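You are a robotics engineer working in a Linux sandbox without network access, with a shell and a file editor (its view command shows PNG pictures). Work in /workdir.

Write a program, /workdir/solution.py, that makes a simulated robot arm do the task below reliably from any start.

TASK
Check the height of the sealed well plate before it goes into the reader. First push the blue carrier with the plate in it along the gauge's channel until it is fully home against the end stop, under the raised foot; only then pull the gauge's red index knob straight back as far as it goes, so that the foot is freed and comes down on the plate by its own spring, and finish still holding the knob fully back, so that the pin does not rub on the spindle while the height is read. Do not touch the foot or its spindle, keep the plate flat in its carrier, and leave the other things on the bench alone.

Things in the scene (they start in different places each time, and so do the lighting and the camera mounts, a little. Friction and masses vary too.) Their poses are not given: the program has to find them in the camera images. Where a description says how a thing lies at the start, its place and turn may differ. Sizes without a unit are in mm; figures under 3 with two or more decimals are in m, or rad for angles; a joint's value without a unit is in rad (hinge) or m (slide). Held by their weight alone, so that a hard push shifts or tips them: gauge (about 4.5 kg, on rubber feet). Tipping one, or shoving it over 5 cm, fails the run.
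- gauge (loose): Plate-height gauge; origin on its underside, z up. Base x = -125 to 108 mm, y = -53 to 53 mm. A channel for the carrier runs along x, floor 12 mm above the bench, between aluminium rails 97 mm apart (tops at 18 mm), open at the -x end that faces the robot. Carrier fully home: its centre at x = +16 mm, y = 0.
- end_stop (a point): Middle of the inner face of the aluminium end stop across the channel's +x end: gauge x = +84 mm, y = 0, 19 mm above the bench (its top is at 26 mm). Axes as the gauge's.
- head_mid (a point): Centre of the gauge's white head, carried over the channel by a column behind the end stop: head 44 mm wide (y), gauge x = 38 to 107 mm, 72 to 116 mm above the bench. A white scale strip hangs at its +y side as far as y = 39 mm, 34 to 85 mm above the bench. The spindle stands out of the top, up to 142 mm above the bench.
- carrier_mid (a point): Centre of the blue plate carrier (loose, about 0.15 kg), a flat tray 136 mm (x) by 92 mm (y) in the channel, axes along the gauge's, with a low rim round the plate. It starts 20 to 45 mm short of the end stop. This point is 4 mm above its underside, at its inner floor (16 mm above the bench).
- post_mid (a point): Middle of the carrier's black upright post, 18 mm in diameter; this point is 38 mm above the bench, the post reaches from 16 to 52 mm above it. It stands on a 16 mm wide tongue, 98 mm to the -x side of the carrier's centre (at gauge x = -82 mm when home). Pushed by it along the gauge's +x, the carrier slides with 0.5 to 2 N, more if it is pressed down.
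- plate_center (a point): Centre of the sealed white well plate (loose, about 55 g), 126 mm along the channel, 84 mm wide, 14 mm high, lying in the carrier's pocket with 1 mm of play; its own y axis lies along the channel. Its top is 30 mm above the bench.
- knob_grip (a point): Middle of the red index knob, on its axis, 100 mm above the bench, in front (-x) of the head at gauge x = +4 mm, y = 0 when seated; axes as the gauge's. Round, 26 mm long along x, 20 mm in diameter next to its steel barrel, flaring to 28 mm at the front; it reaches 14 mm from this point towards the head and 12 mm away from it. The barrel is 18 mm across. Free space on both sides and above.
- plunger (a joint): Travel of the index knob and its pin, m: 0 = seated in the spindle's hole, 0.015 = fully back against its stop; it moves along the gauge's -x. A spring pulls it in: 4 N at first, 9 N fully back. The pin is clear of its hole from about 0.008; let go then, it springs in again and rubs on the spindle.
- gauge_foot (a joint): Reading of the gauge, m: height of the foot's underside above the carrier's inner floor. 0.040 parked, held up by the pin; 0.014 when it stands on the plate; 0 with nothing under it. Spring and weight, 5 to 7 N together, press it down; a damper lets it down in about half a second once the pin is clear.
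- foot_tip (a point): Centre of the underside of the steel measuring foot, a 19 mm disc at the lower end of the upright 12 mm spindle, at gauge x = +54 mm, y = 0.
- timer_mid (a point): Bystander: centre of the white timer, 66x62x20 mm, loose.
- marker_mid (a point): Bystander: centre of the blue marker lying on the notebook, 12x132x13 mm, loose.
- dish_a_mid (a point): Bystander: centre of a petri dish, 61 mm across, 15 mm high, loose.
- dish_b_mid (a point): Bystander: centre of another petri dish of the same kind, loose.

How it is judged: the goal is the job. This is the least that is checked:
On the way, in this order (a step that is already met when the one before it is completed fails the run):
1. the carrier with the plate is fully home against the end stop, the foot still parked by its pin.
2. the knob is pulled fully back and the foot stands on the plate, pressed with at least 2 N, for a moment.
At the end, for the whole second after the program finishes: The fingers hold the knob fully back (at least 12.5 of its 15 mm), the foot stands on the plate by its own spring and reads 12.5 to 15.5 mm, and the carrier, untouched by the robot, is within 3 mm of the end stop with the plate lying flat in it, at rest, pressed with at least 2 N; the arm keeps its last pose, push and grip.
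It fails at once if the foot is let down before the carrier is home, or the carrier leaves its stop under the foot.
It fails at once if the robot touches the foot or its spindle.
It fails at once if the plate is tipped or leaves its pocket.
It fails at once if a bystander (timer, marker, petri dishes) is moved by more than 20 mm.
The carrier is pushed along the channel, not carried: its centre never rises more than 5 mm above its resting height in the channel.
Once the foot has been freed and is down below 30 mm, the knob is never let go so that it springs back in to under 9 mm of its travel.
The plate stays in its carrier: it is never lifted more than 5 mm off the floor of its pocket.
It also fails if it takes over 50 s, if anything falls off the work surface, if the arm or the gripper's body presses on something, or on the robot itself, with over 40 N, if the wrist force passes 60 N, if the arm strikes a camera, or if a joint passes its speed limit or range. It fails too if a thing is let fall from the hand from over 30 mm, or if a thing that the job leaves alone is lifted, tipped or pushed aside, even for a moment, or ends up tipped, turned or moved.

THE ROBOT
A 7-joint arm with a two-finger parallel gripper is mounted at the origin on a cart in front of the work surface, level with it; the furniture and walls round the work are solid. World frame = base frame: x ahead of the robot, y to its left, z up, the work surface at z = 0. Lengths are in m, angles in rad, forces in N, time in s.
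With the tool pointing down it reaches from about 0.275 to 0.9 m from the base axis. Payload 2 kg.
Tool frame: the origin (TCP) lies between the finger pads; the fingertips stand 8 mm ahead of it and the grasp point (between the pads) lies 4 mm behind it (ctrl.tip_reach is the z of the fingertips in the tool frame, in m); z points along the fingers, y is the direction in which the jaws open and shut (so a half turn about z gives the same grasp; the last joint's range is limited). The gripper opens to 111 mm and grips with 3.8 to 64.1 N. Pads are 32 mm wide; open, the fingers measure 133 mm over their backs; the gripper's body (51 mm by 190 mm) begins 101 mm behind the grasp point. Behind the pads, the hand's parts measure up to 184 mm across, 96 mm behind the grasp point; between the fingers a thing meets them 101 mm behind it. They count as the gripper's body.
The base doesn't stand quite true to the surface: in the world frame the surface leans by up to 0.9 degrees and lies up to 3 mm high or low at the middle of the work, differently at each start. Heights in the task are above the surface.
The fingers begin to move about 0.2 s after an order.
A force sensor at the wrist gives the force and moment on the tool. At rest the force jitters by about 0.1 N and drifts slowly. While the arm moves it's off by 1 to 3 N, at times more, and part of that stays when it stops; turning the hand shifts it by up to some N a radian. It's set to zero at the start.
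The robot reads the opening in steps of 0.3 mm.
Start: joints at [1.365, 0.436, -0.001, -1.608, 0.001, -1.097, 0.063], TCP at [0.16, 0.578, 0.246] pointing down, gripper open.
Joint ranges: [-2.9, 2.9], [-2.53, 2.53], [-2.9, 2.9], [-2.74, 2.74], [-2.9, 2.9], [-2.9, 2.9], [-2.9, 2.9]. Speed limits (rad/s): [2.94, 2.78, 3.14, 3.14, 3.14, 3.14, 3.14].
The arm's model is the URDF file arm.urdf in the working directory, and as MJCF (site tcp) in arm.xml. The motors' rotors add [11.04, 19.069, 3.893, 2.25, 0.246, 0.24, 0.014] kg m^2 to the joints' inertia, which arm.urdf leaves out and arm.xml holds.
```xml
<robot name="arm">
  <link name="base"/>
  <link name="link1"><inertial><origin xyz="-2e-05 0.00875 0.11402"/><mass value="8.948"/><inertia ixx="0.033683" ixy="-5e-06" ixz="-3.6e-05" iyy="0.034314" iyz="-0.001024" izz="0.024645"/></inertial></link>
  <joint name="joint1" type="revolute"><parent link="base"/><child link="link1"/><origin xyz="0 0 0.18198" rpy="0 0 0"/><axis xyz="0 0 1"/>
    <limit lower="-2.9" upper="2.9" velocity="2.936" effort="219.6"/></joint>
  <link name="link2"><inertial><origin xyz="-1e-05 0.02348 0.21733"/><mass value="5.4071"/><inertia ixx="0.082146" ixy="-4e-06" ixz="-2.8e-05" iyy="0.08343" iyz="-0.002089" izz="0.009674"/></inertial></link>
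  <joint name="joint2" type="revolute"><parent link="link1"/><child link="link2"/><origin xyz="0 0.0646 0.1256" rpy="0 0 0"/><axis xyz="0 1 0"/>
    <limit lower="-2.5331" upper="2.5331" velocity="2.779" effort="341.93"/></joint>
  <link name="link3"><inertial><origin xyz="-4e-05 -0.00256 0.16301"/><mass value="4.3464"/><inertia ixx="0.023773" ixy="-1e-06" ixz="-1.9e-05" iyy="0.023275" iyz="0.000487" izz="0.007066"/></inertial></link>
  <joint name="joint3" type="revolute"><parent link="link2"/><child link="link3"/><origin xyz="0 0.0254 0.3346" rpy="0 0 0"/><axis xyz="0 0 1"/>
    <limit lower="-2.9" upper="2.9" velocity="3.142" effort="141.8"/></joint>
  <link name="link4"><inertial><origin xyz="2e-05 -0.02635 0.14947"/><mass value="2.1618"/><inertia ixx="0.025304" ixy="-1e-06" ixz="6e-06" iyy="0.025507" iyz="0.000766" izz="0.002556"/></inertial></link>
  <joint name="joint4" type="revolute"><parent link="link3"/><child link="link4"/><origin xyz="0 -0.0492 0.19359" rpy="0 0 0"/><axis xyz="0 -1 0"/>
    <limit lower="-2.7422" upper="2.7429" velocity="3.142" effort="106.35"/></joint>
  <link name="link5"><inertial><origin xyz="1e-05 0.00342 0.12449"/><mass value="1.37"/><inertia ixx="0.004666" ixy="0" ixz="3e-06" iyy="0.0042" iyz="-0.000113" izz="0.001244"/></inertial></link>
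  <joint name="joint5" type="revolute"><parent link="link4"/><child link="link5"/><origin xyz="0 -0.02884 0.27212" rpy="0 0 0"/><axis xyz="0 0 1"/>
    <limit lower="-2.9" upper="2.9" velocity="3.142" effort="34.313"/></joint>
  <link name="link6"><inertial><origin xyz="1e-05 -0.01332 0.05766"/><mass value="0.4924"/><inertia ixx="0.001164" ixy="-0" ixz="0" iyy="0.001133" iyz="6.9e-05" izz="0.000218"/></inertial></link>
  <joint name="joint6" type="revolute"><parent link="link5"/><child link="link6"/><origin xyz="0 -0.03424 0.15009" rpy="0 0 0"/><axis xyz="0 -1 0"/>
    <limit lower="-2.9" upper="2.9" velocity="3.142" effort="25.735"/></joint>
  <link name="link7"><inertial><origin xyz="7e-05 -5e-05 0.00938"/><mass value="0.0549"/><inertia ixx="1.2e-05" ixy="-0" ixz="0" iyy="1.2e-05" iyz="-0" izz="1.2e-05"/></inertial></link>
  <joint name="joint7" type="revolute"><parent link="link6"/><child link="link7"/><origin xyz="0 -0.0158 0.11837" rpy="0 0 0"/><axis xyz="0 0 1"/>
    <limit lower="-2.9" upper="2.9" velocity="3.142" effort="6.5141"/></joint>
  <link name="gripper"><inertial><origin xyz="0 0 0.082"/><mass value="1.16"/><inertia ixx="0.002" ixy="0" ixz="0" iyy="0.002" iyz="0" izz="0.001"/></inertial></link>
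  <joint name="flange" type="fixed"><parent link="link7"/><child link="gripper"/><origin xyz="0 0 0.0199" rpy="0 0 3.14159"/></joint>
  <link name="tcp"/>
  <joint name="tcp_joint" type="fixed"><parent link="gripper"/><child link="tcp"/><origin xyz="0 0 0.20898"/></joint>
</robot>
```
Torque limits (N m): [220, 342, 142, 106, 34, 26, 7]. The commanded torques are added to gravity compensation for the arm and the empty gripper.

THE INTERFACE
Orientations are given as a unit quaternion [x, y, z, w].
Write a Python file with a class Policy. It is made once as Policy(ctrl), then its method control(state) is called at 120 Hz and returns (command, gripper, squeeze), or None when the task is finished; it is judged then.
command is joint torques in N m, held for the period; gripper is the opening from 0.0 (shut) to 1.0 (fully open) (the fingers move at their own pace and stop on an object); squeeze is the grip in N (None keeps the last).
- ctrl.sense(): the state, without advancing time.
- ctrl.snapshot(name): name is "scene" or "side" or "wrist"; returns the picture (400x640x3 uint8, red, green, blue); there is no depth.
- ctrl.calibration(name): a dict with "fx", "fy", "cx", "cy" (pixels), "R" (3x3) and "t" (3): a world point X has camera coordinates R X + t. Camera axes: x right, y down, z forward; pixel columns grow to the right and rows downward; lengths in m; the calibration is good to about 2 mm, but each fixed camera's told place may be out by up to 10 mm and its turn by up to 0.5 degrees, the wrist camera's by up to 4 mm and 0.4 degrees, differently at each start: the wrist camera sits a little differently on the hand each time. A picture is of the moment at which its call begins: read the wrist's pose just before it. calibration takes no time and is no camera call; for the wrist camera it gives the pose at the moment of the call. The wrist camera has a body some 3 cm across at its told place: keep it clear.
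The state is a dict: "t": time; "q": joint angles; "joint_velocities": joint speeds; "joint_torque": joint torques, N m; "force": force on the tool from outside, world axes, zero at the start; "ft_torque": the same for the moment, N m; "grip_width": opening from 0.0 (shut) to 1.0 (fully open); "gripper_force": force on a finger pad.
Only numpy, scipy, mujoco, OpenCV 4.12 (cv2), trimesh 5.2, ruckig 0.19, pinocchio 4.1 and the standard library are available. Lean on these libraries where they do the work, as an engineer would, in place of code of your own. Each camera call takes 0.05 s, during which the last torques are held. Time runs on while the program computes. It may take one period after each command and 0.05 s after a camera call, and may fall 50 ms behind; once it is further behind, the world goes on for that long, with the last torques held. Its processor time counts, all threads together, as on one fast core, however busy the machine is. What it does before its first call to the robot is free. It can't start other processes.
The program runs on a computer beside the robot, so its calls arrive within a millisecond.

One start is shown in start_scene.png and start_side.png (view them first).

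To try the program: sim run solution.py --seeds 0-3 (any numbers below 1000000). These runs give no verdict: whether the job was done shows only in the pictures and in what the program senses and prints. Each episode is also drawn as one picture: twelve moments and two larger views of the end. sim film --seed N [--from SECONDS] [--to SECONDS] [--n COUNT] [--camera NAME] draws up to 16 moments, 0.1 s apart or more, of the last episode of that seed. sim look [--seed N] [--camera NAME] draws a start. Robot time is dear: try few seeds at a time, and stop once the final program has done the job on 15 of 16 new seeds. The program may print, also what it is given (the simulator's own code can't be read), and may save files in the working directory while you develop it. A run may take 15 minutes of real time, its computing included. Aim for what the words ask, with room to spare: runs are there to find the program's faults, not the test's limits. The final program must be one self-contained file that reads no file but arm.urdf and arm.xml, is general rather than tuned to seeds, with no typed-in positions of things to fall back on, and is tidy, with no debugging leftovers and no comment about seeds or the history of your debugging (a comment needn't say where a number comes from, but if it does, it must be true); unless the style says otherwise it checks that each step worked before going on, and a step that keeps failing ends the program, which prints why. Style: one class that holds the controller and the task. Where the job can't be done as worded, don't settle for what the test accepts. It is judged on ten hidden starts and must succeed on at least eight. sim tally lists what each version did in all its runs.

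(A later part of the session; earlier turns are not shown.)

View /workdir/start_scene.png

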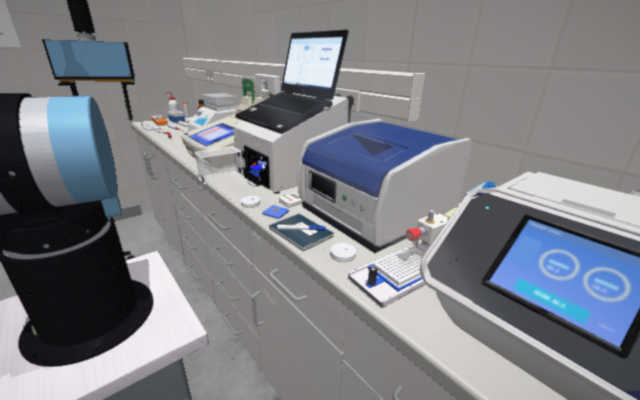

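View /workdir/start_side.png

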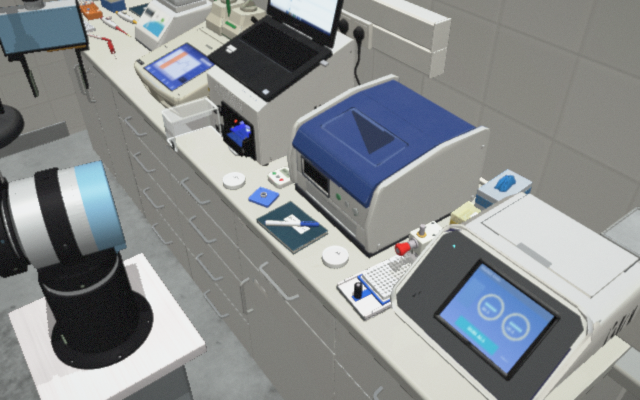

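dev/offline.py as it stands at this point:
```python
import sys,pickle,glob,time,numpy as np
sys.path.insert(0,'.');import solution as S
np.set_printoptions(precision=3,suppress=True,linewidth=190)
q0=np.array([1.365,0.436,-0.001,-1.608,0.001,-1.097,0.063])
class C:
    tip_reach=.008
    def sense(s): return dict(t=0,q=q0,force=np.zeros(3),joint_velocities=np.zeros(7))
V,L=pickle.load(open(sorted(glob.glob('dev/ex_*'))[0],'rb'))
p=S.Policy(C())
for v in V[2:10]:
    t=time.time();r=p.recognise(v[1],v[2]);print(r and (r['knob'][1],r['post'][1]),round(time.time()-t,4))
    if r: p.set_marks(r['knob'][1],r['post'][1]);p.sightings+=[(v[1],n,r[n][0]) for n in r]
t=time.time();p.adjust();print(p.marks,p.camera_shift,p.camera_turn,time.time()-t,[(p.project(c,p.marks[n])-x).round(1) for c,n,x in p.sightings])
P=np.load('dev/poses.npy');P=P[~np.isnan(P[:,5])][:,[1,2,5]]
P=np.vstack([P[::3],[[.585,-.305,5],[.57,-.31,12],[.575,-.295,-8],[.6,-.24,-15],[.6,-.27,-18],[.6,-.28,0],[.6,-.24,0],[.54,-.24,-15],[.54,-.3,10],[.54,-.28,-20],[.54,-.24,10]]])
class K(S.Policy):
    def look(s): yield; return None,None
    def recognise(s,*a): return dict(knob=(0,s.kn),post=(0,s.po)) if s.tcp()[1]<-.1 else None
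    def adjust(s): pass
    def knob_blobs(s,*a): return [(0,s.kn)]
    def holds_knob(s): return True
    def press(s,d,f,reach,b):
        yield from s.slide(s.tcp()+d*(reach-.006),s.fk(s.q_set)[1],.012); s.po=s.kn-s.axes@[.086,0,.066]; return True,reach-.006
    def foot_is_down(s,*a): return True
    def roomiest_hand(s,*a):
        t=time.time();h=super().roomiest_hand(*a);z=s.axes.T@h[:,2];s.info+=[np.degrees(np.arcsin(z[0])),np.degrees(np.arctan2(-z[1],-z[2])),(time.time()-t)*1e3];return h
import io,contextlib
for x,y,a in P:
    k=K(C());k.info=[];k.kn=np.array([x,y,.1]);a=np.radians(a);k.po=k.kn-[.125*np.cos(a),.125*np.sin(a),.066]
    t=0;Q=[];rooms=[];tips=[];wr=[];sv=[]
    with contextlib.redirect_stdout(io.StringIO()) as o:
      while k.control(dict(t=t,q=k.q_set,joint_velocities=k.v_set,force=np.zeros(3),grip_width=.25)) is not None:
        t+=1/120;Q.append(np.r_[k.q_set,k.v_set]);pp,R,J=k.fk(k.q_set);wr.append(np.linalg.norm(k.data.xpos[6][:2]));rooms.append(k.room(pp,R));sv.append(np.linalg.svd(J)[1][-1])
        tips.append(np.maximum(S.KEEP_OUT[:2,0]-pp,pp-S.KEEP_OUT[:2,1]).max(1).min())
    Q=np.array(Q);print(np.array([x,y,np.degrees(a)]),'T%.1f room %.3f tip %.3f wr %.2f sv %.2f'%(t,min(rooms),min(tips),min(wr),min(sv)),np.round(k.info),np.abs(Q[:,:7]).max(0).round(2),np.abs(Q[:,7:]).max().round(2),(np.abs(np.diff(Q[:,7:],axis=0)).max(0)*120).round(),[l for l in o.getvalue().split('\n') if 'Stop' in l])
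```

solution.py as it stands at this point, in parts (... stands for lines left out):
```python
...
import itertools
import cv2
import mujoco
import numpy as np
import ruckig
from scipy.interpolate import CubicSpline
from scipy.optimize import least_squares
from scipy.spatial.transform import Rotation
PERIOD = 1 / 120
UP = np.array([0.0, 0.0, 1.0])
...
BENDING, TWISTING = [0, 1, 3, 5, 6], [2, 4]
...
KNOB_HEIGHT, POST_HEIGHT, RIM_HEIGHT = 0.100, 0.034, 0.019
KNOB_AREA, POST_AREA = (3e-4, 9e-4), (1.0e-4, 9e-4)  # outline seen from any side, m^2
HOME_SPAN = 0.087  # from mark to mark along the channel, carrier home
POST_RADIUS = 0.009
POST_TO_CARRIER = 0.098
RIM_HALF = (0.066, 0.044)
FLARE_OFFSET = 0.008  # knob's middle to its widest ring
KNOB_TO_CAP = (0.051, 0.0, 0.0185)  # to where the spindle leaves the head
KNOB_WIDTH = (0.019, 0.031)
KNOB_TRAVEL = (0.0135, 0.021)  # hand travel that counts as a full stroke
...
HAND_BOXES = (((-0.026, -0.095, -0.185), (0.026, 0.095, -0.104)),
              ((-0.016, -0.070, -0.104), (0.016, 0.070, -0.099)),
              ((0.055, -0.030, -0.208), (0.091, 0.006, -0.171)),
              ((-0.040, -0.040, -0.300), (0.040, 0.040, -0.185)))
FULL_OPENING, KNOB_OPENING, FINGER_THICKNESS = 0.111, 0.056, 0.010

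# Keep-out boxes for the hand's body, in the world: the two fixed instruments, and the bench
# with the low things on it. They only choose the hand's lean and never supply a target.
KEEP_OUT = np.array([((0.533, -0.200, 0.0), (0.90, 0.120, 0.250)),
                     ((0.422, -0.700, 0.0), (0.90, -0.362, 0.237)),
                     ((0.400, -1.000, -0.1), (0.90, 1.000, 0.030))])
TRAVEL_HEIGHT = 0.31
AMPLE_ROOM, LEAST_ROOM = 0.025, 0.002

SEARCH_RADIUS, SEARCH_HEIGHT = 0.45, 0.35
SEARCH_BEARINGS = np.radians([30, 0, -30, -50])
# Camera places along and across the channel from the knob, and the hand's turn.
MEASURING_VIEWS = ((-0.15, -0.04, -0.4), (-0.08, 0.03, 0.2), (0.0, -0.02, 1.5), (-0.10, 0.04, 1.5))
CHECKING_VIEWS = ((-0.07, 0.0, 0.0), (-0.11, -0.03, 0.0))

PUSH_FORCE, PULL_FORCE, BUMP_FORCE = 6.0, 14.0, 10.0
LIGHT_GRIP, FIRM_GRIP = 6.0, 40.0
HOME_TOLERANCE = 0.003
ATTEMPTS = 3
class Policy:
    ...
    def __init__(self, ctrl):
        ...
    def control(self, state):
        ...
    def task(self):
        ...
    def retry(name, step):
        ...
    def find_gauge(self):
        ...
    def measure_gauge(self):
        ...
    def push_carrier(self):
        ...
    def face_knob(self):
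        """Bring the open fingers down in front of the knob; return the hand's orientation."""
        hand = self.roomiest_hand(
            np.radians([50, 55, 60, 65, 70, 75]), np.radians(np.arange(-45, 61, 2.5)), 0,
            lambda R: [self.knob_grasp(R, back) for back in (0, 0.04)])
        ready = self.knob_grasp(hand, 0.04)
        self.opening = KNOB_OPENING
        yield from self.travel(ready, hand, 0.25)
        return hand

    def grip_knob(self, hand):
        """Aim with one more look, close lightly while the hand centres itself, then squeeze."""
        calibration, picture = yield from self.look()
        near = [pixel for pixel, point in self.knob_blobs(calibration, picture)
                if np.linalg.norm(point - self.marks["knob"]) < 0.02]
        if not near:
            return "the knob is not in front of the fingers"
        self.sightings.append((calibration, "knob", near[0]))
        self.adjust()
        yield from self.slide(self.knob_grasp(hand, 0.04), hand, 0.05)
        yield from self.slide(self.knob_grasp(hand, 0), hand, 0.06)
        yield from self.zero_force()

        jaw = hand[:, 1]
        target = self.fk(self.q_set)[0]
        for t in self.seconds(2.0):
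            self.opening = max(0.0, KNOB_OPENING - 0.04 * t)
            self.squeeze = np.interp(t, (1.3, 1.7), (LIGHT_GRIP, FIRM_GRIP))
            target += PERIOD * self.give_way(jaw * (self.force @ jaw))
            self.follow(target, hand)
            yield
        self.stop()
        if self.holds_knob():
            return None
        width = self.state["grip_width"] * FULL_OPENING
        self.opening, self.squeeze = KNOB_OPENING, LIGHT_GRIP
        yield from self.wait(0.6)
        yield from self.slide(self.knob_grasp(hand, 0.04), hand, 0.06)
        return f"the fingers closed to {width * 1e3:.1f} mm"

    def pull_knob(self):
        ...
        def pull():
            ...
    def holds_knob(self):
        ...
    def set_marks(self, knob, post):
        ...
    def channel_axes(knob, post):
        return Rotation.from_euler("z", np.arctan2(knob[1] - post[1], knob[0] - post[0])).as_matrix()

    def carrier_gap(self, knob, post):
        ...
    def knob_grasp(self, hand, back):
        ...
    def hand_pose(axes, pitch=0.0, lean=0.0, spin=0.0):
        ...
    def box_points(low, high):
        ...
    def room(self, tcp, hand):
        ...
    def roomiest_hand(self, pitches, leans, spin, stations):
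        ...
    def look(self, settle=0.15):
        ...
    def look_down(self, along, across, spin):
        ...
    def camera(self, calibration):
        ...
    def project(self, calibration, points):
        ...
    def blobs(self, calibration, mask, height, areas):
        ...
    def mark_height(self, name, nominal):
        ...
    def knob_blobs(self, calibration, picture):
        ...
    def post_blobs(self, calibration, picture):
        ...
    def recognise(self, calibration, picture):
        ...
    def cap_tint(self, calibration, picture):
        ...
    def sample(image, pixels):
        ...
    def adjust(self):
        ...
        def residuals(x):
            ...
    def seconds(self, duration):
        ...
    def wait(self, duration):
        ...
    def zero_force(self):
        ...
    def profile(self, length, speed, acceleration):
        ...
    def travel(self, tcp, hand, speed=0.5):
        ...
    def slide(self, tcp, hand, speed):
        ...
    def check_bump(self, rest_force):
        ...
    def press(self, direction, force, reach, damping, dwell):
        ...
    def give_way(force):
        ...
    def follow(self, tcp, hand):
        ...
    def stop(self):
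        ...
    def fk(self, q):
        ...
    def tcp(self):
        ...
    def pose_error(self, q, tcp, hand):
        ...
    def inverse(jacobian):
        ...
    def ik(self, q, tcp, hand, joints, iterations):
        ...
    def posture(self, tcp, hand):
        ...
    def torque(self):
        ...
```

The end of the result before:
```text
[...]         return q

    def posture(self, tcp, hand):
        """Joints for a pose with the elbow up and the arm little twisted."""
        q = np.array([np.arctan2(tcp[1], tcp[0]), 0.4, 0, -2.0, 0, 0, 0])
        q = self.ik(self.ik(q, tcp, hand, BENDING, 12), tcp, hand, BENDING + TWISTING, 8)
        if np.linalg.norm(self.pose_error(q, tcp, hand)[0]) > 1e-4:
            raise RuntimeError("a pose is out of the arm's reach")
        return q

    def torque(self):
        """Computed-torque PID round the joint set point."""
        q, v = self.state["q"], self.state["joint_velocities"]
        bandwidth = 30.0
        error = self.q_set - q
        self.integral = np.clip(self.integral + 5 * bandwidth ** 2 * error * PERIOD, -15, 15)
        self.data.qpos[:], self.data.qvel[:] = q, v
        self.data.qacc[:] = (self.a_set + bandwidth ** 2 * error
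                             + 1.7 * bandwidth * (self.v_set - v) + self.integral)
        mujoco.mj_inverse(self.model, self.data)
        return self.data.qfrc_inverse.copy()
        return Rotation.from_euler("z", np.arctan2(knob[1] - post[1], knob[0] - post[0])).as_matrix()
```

```bash
cd /workdir; python - <<'E'
s=open('solution.py').read()
s=s.replace('''        return Rotation.from_euler("z", np.arctan2(knob[1] - post[1], knob[0] - post[0])).as_matrix()
''','''        heading = np.arctan2(knob[1] - post[1], knob[0] - post[0])
        return Rotation.from_euler("z", heading).as_matrix()
''')
s=s.replace("They only choose the hand's lean and never supply a target.","They choose the hand's lean and vet its paths; no target comes\n# from them.")
s=s.replace("(0, 0.04)])","(0, STANDOFF)])").replace("self.knob_grasp(hand, 0.04)","self.knob_grasp(hand, STANDOFF)")
s=s.replace("TRAVEL_HEIGHT = 0.31\n","TRAVEL_HEIGHT = 0.31\nSTANDOFF = 0.04  # of the open fingers from the knob, for the last look\n")
open('solution.py','w').write(s)
o=open('dev/offline.py').read()
o=o[:o.index("V,L=pickle")]+'''
rng=np.random.default_rng(int(sys.argv[1]));P=[]
while len(P)<30:
    x,y,a=rng.uniform([.548,-.315,-21],[.615,-.235,11]);c,s_=np.cos(np.radians(a)),np.sin(np.radians(a))
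    pts=np.array([(u,v) for u in np.linspace(-.129,.104,20) for v in(-.053,.053)])@np.array([[c,s_],[-s_,c]])+[x,y]
    if not(((pts[:,0]>.54)&(pts[:,1]>-.2))|(pts[:,1]<-.375)).any():P.append((x,y,a))
'''+o[o.index("class K("):]
o=o.replace("def look(s): yield","def look(s,**k): yield").replace("def press(s,d,f,reach,b):","def press(s,d,f,reach,**k):").replace("return True,reach-.006","return True").replace("def foot_is_down(s,*a): return True","def cap_tint(s,*a): s.tint=getattr(s,'tint',2)/2; return s.tint")
open('dev/sweep.py','w').write(o)
E
for i in 1 2 3 4; do python dev/sweep.py $i > dev/s$i.txt & done; wait; cat dev/s?.txt | wc -l; grep -h Stop dev/s?.txt; cat dev/s?.txt | awk '{for(i=1;i<=NF;i++) if($i=="room") print $(i+1), $0}' | sort -n | head -8 | cut -c1-170
```

```text
120
[  0.615  -0.296 -12.78 ] T18.7 room 0.010 tip 0.060 wr 0.35 sv 0.20 [  5. -10.   3.] [1.37 0.62 0.21 2.03 0.15 1.42 2.02] 1.76 [ 4.  5.  1. 11.  2. 10.  5.] ['Stopped at 18.7 s: the hand does not fit between the instruments']
[  0.614  -0.279 -10.811] T18.7 room 0.020 tip 0.055 wr 0.35 sv 0.20 [  5. -10.   3.] [1.37 0.61 0.21 2.03 0.16 1.42 2.04] 1.76 [ 4.  5.  1. 11.  2. 10.  5.] ['Stopped at 18.7 s: the hand does not fit between the instruments']
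[  0.613  -0.294 -12.697] T18.7 room 0.012 tip 0.060 wr 0.35 sv 0.20 [  5. -10.   3.] [1.37 0.61 0.21 2.03 0.15 1.42 2.02] 1.76 [ 4.  5.  1. 11.  2. 10.  5.] ['Stopped at 18.7 s: the hand does not fit between the instruments']
[  0.613  -0.291 -10.952] T18.7 room 0.019 tip 0.060 wr 0.35 sv 0.20 [ 5. -7.  3.] [1.37 0.61 0.17 2.03 0.14 1.43 2.01] 1.76 [ 4.  5.  1. 10.  2. 10.  6.] ['Stopped at 18.7 s: the hand does not fit between the instruments']
[  0.612  -0.287 -13.839] T18.7 room 0.017 tip 0.055 wr 0.35 sv 0.20 [  5. -10.   4.] [1.37 0.61 0.22 2.03 0.15 1.41 1.99] 1.76 [ 4.  5.  1. 11.  2. 10.  5.] ['Stopped at 18.7 s: the hand does not fit between the instruments']
0.004 [ 0.613 -0.303 -5.569] T26.4 room 0.004 tip 0.059 wr 0.30 sv 0.03 [ 5.  0.  3. 70. 47. 41.] [1.37 1.03 0.05 2.54 0.13 1.71 2.04] 1.76 [4. 4. 1. 9. 1. 8. 7.] []
0.007 [  0.599  -0.282 -14.723] T26.4 room 0.007 tip 0.052 wr 0.29 sv 0.02 [  5. -10.   3.  75.  -7.  40.] [1.37 1.03 0.23 2.57 0.36 1.72 1.98] 1.76 [ 4.  5.  1. 10.  2. 
0.007 [ 0.612 -0.29  -7.454] T26.4 room 0.007 tip 0.065 wr 0.29 sv 0.02 [ 5. -5.  4. 75. 43. 47.] [1.37 1.09 0.13 2.56 0.17 1.82 2.05] 1.76 [4. 5. 1. 9. 1. 9. 6.] []
0.008 [ 0.613 -0.296 -3.868] T26.4 room 0.008 tip 0.065 wr 0.30 sv 0.03 [ 5. -0.  3. 70. 45. 40.] [1.37 1.02 0.06 2.54 0.17 1.7  2.07] 1.76 [4. 4. 1. 9. 1. 7. 7.] []
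0.010 [  0.615  -0.296 -12.78 ] T18.7 room 0.010 tip 0.060 wr 0.35 sv 0.20 [  5. -10.   3.] [1.37 0.62 0.21 2.03 0.15 1.42 2.02] 1.76 [ 4.  5.  1. 11.  2. 10.  5.] ['Stop
0.010 [ 0.61  -0.298 -0.837] T26.4 room 0.010 tip 0.062 wr 0.30 sv 0.03 [ 5.  2.  4. 65. 48. 42.] [1.37 0.97 0.05 2.53 0.13 1.6  2.12] 1.76 [4. 4. 1. 9. 1. 7. 7.] []
0.010 [ 0.611 -0.295 -0.495] T26.4 room 0.010 tip 0.064 wr 0.30 sv 0.03 [ 5.  2.  4. 65. 48. 46.] [1.37 0.98 0.05 2.53 0.13 1.6  2.12] 1.76 [4. 4. 1. 9. 1. 7. 7.] []
0.010 [ 0.612 -0.292 -0.246] T26.5 room 0.010 tip 0.066 wr 0.30 sv 0.03 [ 5. -0.  3. 70. 45. 40.] [1.37 1.03 0.1  2.54 0.29 1.7  2.14] 1.76 [4. 4. 1. 9. 1. 7. 7.] []
```

```bash
cd /workdir; sim run solution.py --seeds 1000-1003
```

```text
seed 1000: ran (28.97 s)
  peaks (forces smoothed over 0.04 s; joint_speed as a share of its limit): {'wrist_N': 14.56, 'joint_speed': 0.56}
  printed:
    Carrier: pushed 32.3 mm of the 31.0 mm expected, to the stop; seen -0.6 mm from home.
    Knob: pulled 15.2 mm, held with 13.5 N; the foot is down.
seed 1001: ran (29.77 s, 0.06 s of it while the program computed)
  peaks (forces smoothed over 0.04 s; joint_speed as a share of its limit): {'wrist_N': 14.86, 'joint_speed': 0.56}
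  printed:
    Carrier: pushed 44.3 mm of the 44.1 mm expected, to the stop; seen 1.2 mm from home.
    Knob: pulled 15.2 mm, held with 14.5 N; the foot is down.
seed 1002: ran (29.89 s)
  peaks (forces smoothed over 0.04 s; joint_speed as a share of its limit): {'wrist_N': 15.03, 'joint_speed': 0.56}
  printed:
    Carrier: pushed 37.6 mm of the 37.2 mm expected, to the stop; seen 0.5 mm from home.
    Knob: pulled 15.3 mm, held with 14.6 N; the foot is down.
seed 1003: ran (29.47 s)
  peaks (forces smoothed over 0.04 s; joint_speed as a share of its limit): {'wrist_N': 14.5, 'joint_speed': 0.56}
  printed:
    Carrier: pushed 27.6 mm of the 27.1 mm expected, to the stop; seen 0.6 mm from home.
    Knob: pulled 15.2 mm, held with 14.0 N; the foot is down.
seed 1000 drawn, picture: /workdir/pics/film_17_1000.png
seed 1001 drawn, picture: /workdir/pics/film_17_1001.png
seed 1002 drawn, picture: /workdir/pics/film_17_1002.png
seed 1003 drawn, picture: /workdir/pics/film_17_1003.png
4 run
```

View /workdir/pics/film_17_1001.png

```bash
cd /workdir; sim film --seed 1001 --from 11 --to 17 --n 12 --camera wrist
```

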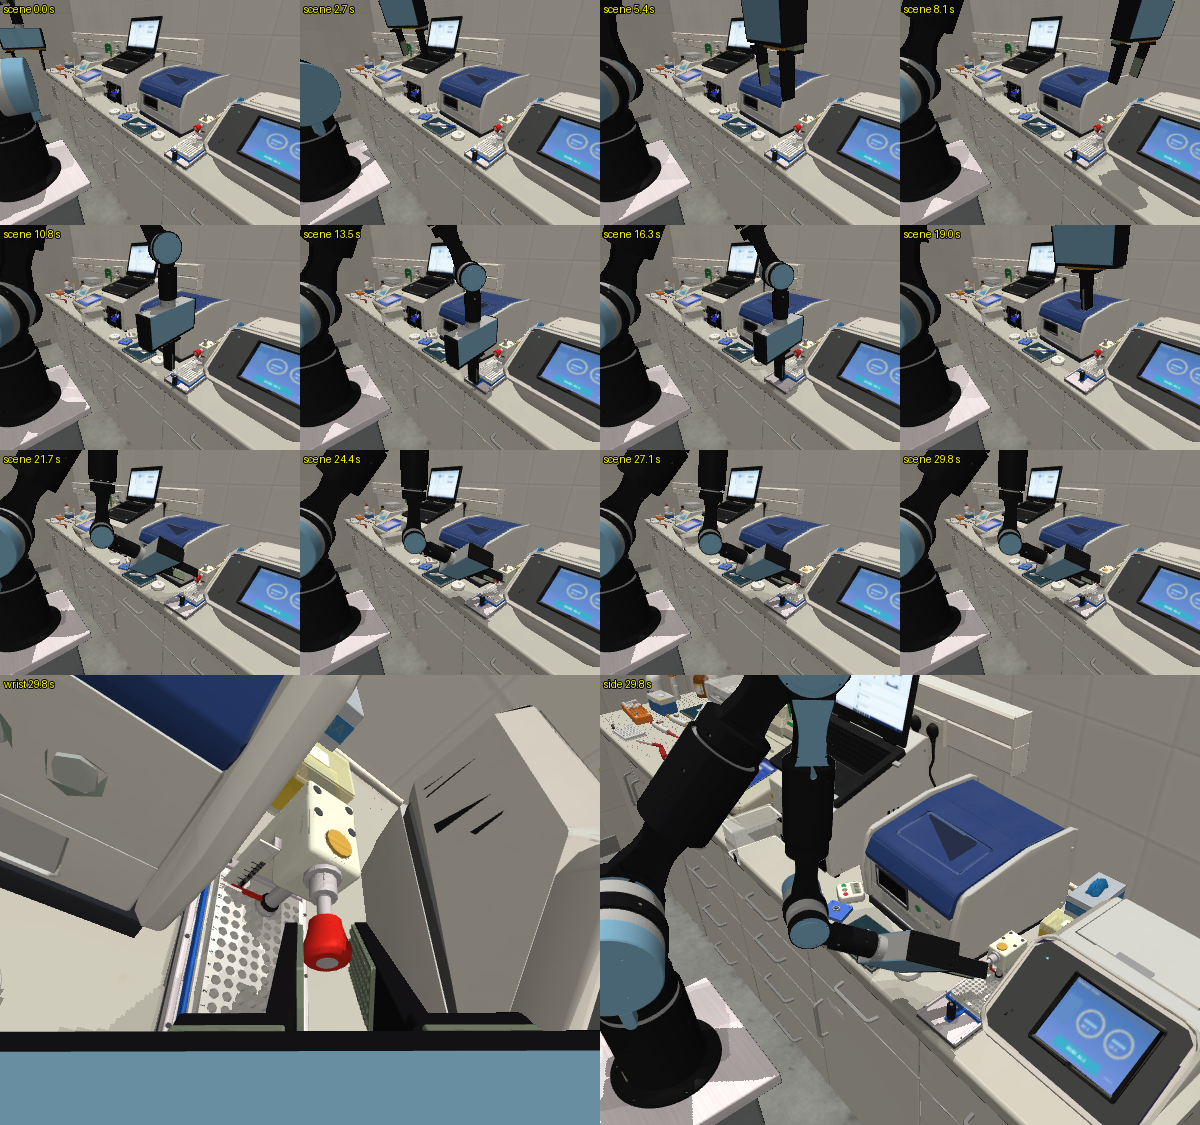

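```text
picture: /workdir/pics/part_0_1001.png
```

View /workdir/pics/part_0_1001.png

```bash
cd /workdir; sim run solution.py --seeds 1004-1009
```

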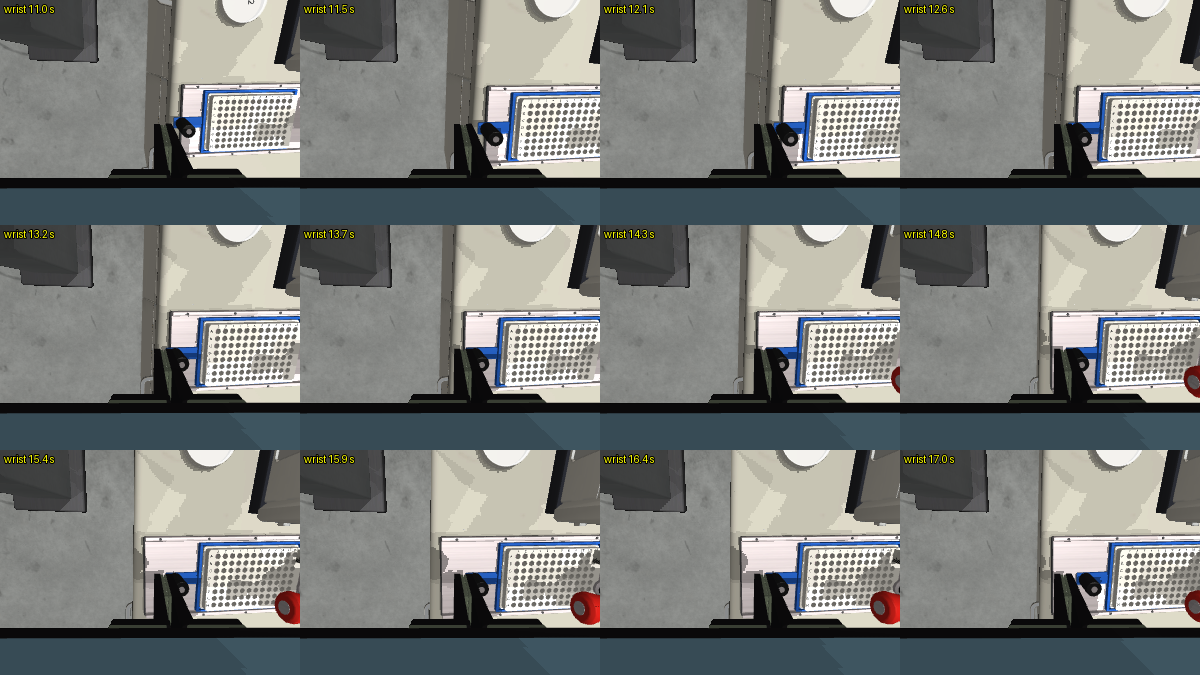

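```text
seed 1004: ran (29.2 s, 0.05 s of it while the program computed)
  peaks (forces smoothed over 0.04 s; joint_speed as a share of its limit): {'wrist_N': 14.28, 'joint_speed': 0.56}
  printed:
    Carrier: pushed 30.9 mm of the 29.7 mm expected, to the stop; seen -0.2 mm from home.
    Knob: pulled 15.2 mm, held with 13.7 N; the foot is down.
seed 1005: ran (28.43 s)
  peaks (forces smoothed over 0.04 s; joint_speed as a share of its limit): {'wrist_N': 14.96, 'joint_speed': 0.56}
  printed:
    Carrier: pushed 25.1 mm of the 24.4 mm expected, to the stop; seen 0.7 mm from home.
    Knob: pulled 15.2 mm, held with 13.9 N; the foot is down.
seed 1006: ran (28.52 s)
  peaks (forces smoothed over 0.04 s; joint_speed as a share of its limit): {'wrist_N': 14.44, 'joint_speed': 0.56}
  printed:
    Carrier: pushed 25.4 mm of the 23.9 mm expected, to the stop; seen -0.1 mm from home.
    Knob: pulled 15.2 mm, held with 13.4 N; the foot is down.
seed 1007: ran (28.8 s)
  peaks (forces smoothed over 0.04 s; joint_speed as a share of its limit): {'wrist_N': 14.39, 'joint_speed': 0.56}
  printed:
    Carrier: pushed 31.6 mm of the 30.2 mm expected, to the stop; seen -0.9 mm from home.
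    Knob: pulled 15.2 mm, held with 13.9 N; the foot is down.
seed 1008: ran (28.15 s)
  peaks (forces smoothed over 0.04 s; joint_speed as a share of its limit): {'wrist_N': 14.82, 'joint_speed': 0.56}
  printed:
    Carrier: pushed 20.7 mm of the 19.5 mm expected, to the stop; seen -0.6 mm from home.
    Knob: pulled 15.3 mm, held with 14.5 N; the foot is down.
seed 1009: ran (28.52 s, 0.07 s of it while the program computed)
  peaks (forces smoothed over 0.04 s; joint_speed as a share of its limit): {'wrist_N': 14.53, 'joint_speed': 0.56}
  printed:
    Carrier: pushed 25.6 mm of the 24.6 mm expected, to the stop; seen 1.0 mm from home.
    Knob: pulled 15.2 mm, held with 13.5 N; the foot is down.
seed 1004 drawn, picture: /workdir/pics/film_23_1004.png
seed 1005 drawn, picture: /workdir/pics/film_23_1005.png
seed 1006 drawn, picture: /workdir/pics/film_23_1006.png
seed 1007 drawn, picture: /workdir/pics/film_23_1007.png
seed 1008 drawn, picture: /workdir/pics/film_23_1008.png
seed 1009 drawn, picture: /workdir/pics/film_23_1009.png
6 run
```

```bash
cd /workdir; sim run solution.py --seeds 1010-1015; python - <<'E'
import cv2,glob,numpy as np
fs=[glob.glob(f'pics/film_*_{s}.png')[0] for s in range(1000,1016)]
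ims=[cv2.imread(f) for f in fs]
T=[np.hstack([i[755:1015,200:430],i[850:1110,830:1070]]) for i in ims]
cv2.imwrite('dev/m.png',np.vstack([np.hstack(T[r*4:r*4+4]) for r in range(4)]))
E
sim tally
```

View /workdir/dev/m.png

```text
seed 1010: ran (28.58 s)
  peaks (forces smoothed over 0.04 s; joint_speed as a share of its limit): {'wrist_N': 14.57, 'joint_speed': 0.56}
  printed:
    Carrier: pushed 24.3 mm of the 23.0 mm expected, to the stop; seen -0.0 mm from home.
    Knob: pulled 15.2 mm, held with 14.4 N; the foot is down.
seed 1011: ran (29.85 s, 0.05 s of it while the program computed)
  peaks (forces smoothed over 0.04 s; joint_speed as a share of its limit): {'wrist_N': 14.29, 'joint_speed': 0.56}
  printed:
    Carrier: pushed 43.0 mm of the 42.1 mm expected, to the stop; seen 0.6 mm from home.
    Knob: pulled 15.2 mm, held with 13.6 N; the foot is down.
seed 1012: ran (28.85 s)
  peaks (forces smoothed over 0.04 s; joint_speed as a share of its limit): {'wrist_N': 15.02, 'joint_speed': 0.56}
  printed:
    Carrier: pushed 33.0 mm of the 32.1 mm expected, to the stop; seen -0.0 mm from home.
    Knob: pulled 15.2 mm, held with 14.5 N; the foot is down.
seed 1013: ran (28.56 s)
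  peaks (forces smoothed over 0.04 s; joint_speed as a share of its limit): {'wrist_N': 14.73, 'joint_speed': 0.56}
  printed:
    Carrier: pushed 28.6 mm of the 28.3 mm expected, to the stop; seen 0.8 mm from home.
    Knob: pulled 15.2 mm, held with 14.5 N; the foot is down.
seed 1014: ran (29.43 s, 0.05 s of it while the program computed)
  peaks (forces smoothed over 0.04 s; joint_speed as a share of its limit): {'wrist_N': 14.9, 'joint_speed': 0.56}
  printed:
    Carrier: pushed 32.6 mm of the 31.9 mm expected, to the stop; seen -0.1 mm from home.
    Knob: pulled 15.3 mm, held with 14.4 N; the foot is down.
seed 1015: ran (30.9 s)
  peaks (forces smoothed over 0.04 s; joint_speed as a share of its limit): {'wrist_N': 14.19, 'joint_speed': 0.56}
  printed:
    Carrier: pushed 46.3 mm of the 45.1 mm expected, to the stop; seen 0.5 mm from home.
    Knob: pulled 15.2 mm, held with 13.7 N; the foot is down.
seed 1010 drawn, picture: /workdir/pics/film_29_1010.png
seed 1011 drawn, picture: /workdir/pics/film_29_1011.png
seed 1012 drawn, picture: /workdir/pics/film_29_1012.png
seed 1013 drawn, picture: /workdir/pics/film_29_1013.png
seed 1014 drawn, picture: /workdir/pics/film_29_1014.png
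seed 1015 drawn, picture: /workdir/pics/film_29_1015.png
6 run
version 1, probe.py: 2 runs, on seeds 0-1; peak wrist force 0 N, highest fall 0 mm, largest shift of a thing to be left alone 0 mm
version 2, explore.py: 1 runs, on seeds 0; peak wrist force 1 N, highest fall 0 mm, largest shift of a thing to be left alone 0 mm
version 3, trial.py: 1 runs, on seeds 0; peak wrist force 8 N, highest fall 0 mm, largest shift of a thing to be left alone 0 mm
version 4, trial.py: 1 runs, on seeds 0; peak wrist force 16 N, highest fall 0 mm, largest shift of a thing to be left alone 0 mm
version 5, trial.py: 4 runs, on seeds 1,13,35,51; peak wrist force 15 N, highest fall 0 mm, largest shift of a thing to be left alone 0 mm
version 6, trial.py: 4 runs, on seeds 1,13-14,52; peak wrist force 15 N, highest fall 0 mm, largest shift of a thing to be left alone 0 mm
version 7, solution.py as it stands: 16 runs, on seeds 1000-1015; peak wrist force 15 N, highest fall 0 mm, largest shift of a thing to be left alone 0 mm
```

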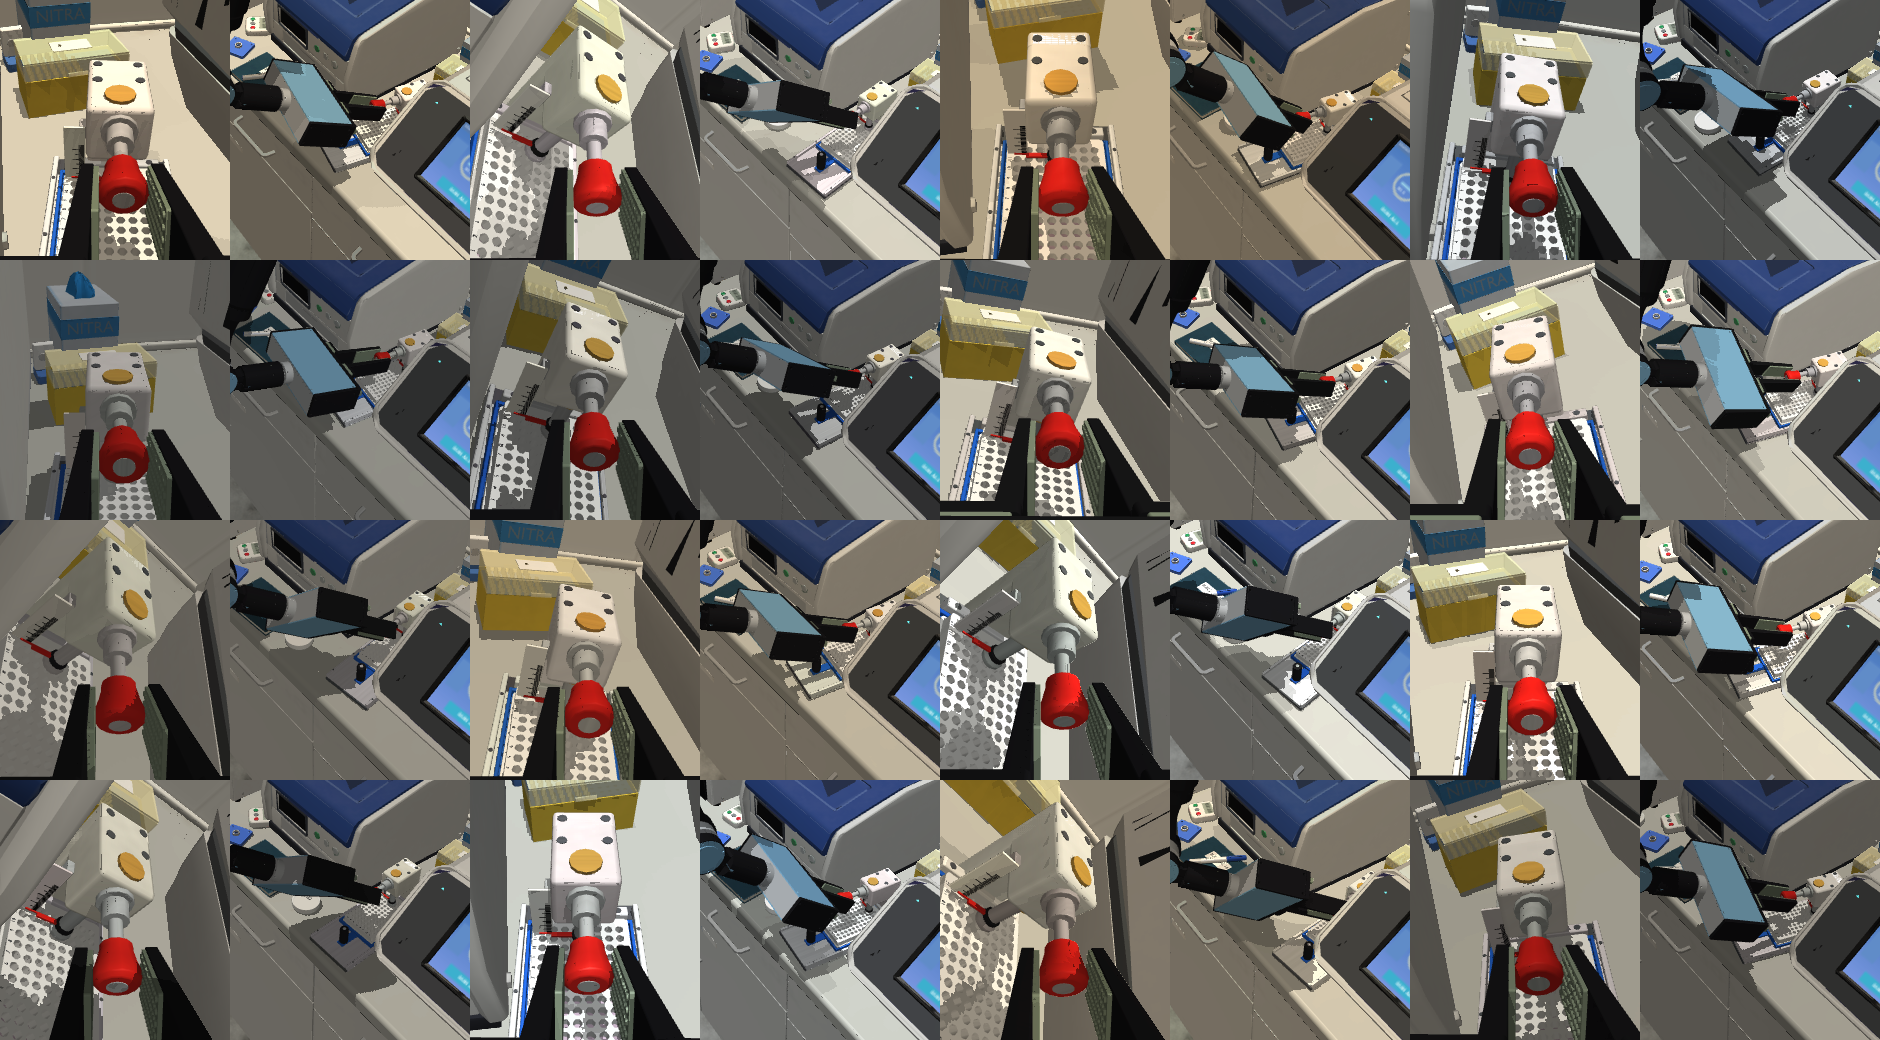

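```bash
cd /workdir; rm -rf probe.py explore.py trial.py dev __pycache__; ls; sim tally | tail -1
```

```text
arm.urdf
arm.xml
pics
solution.py
start_scene.png
start_side.png
version 7, solution.py as it stands: 16 runs, on seeds 1000-1015; peak wrist force 15 N, highest fall 0 mm, largest shift of a thing to be left alone 0 mm
```

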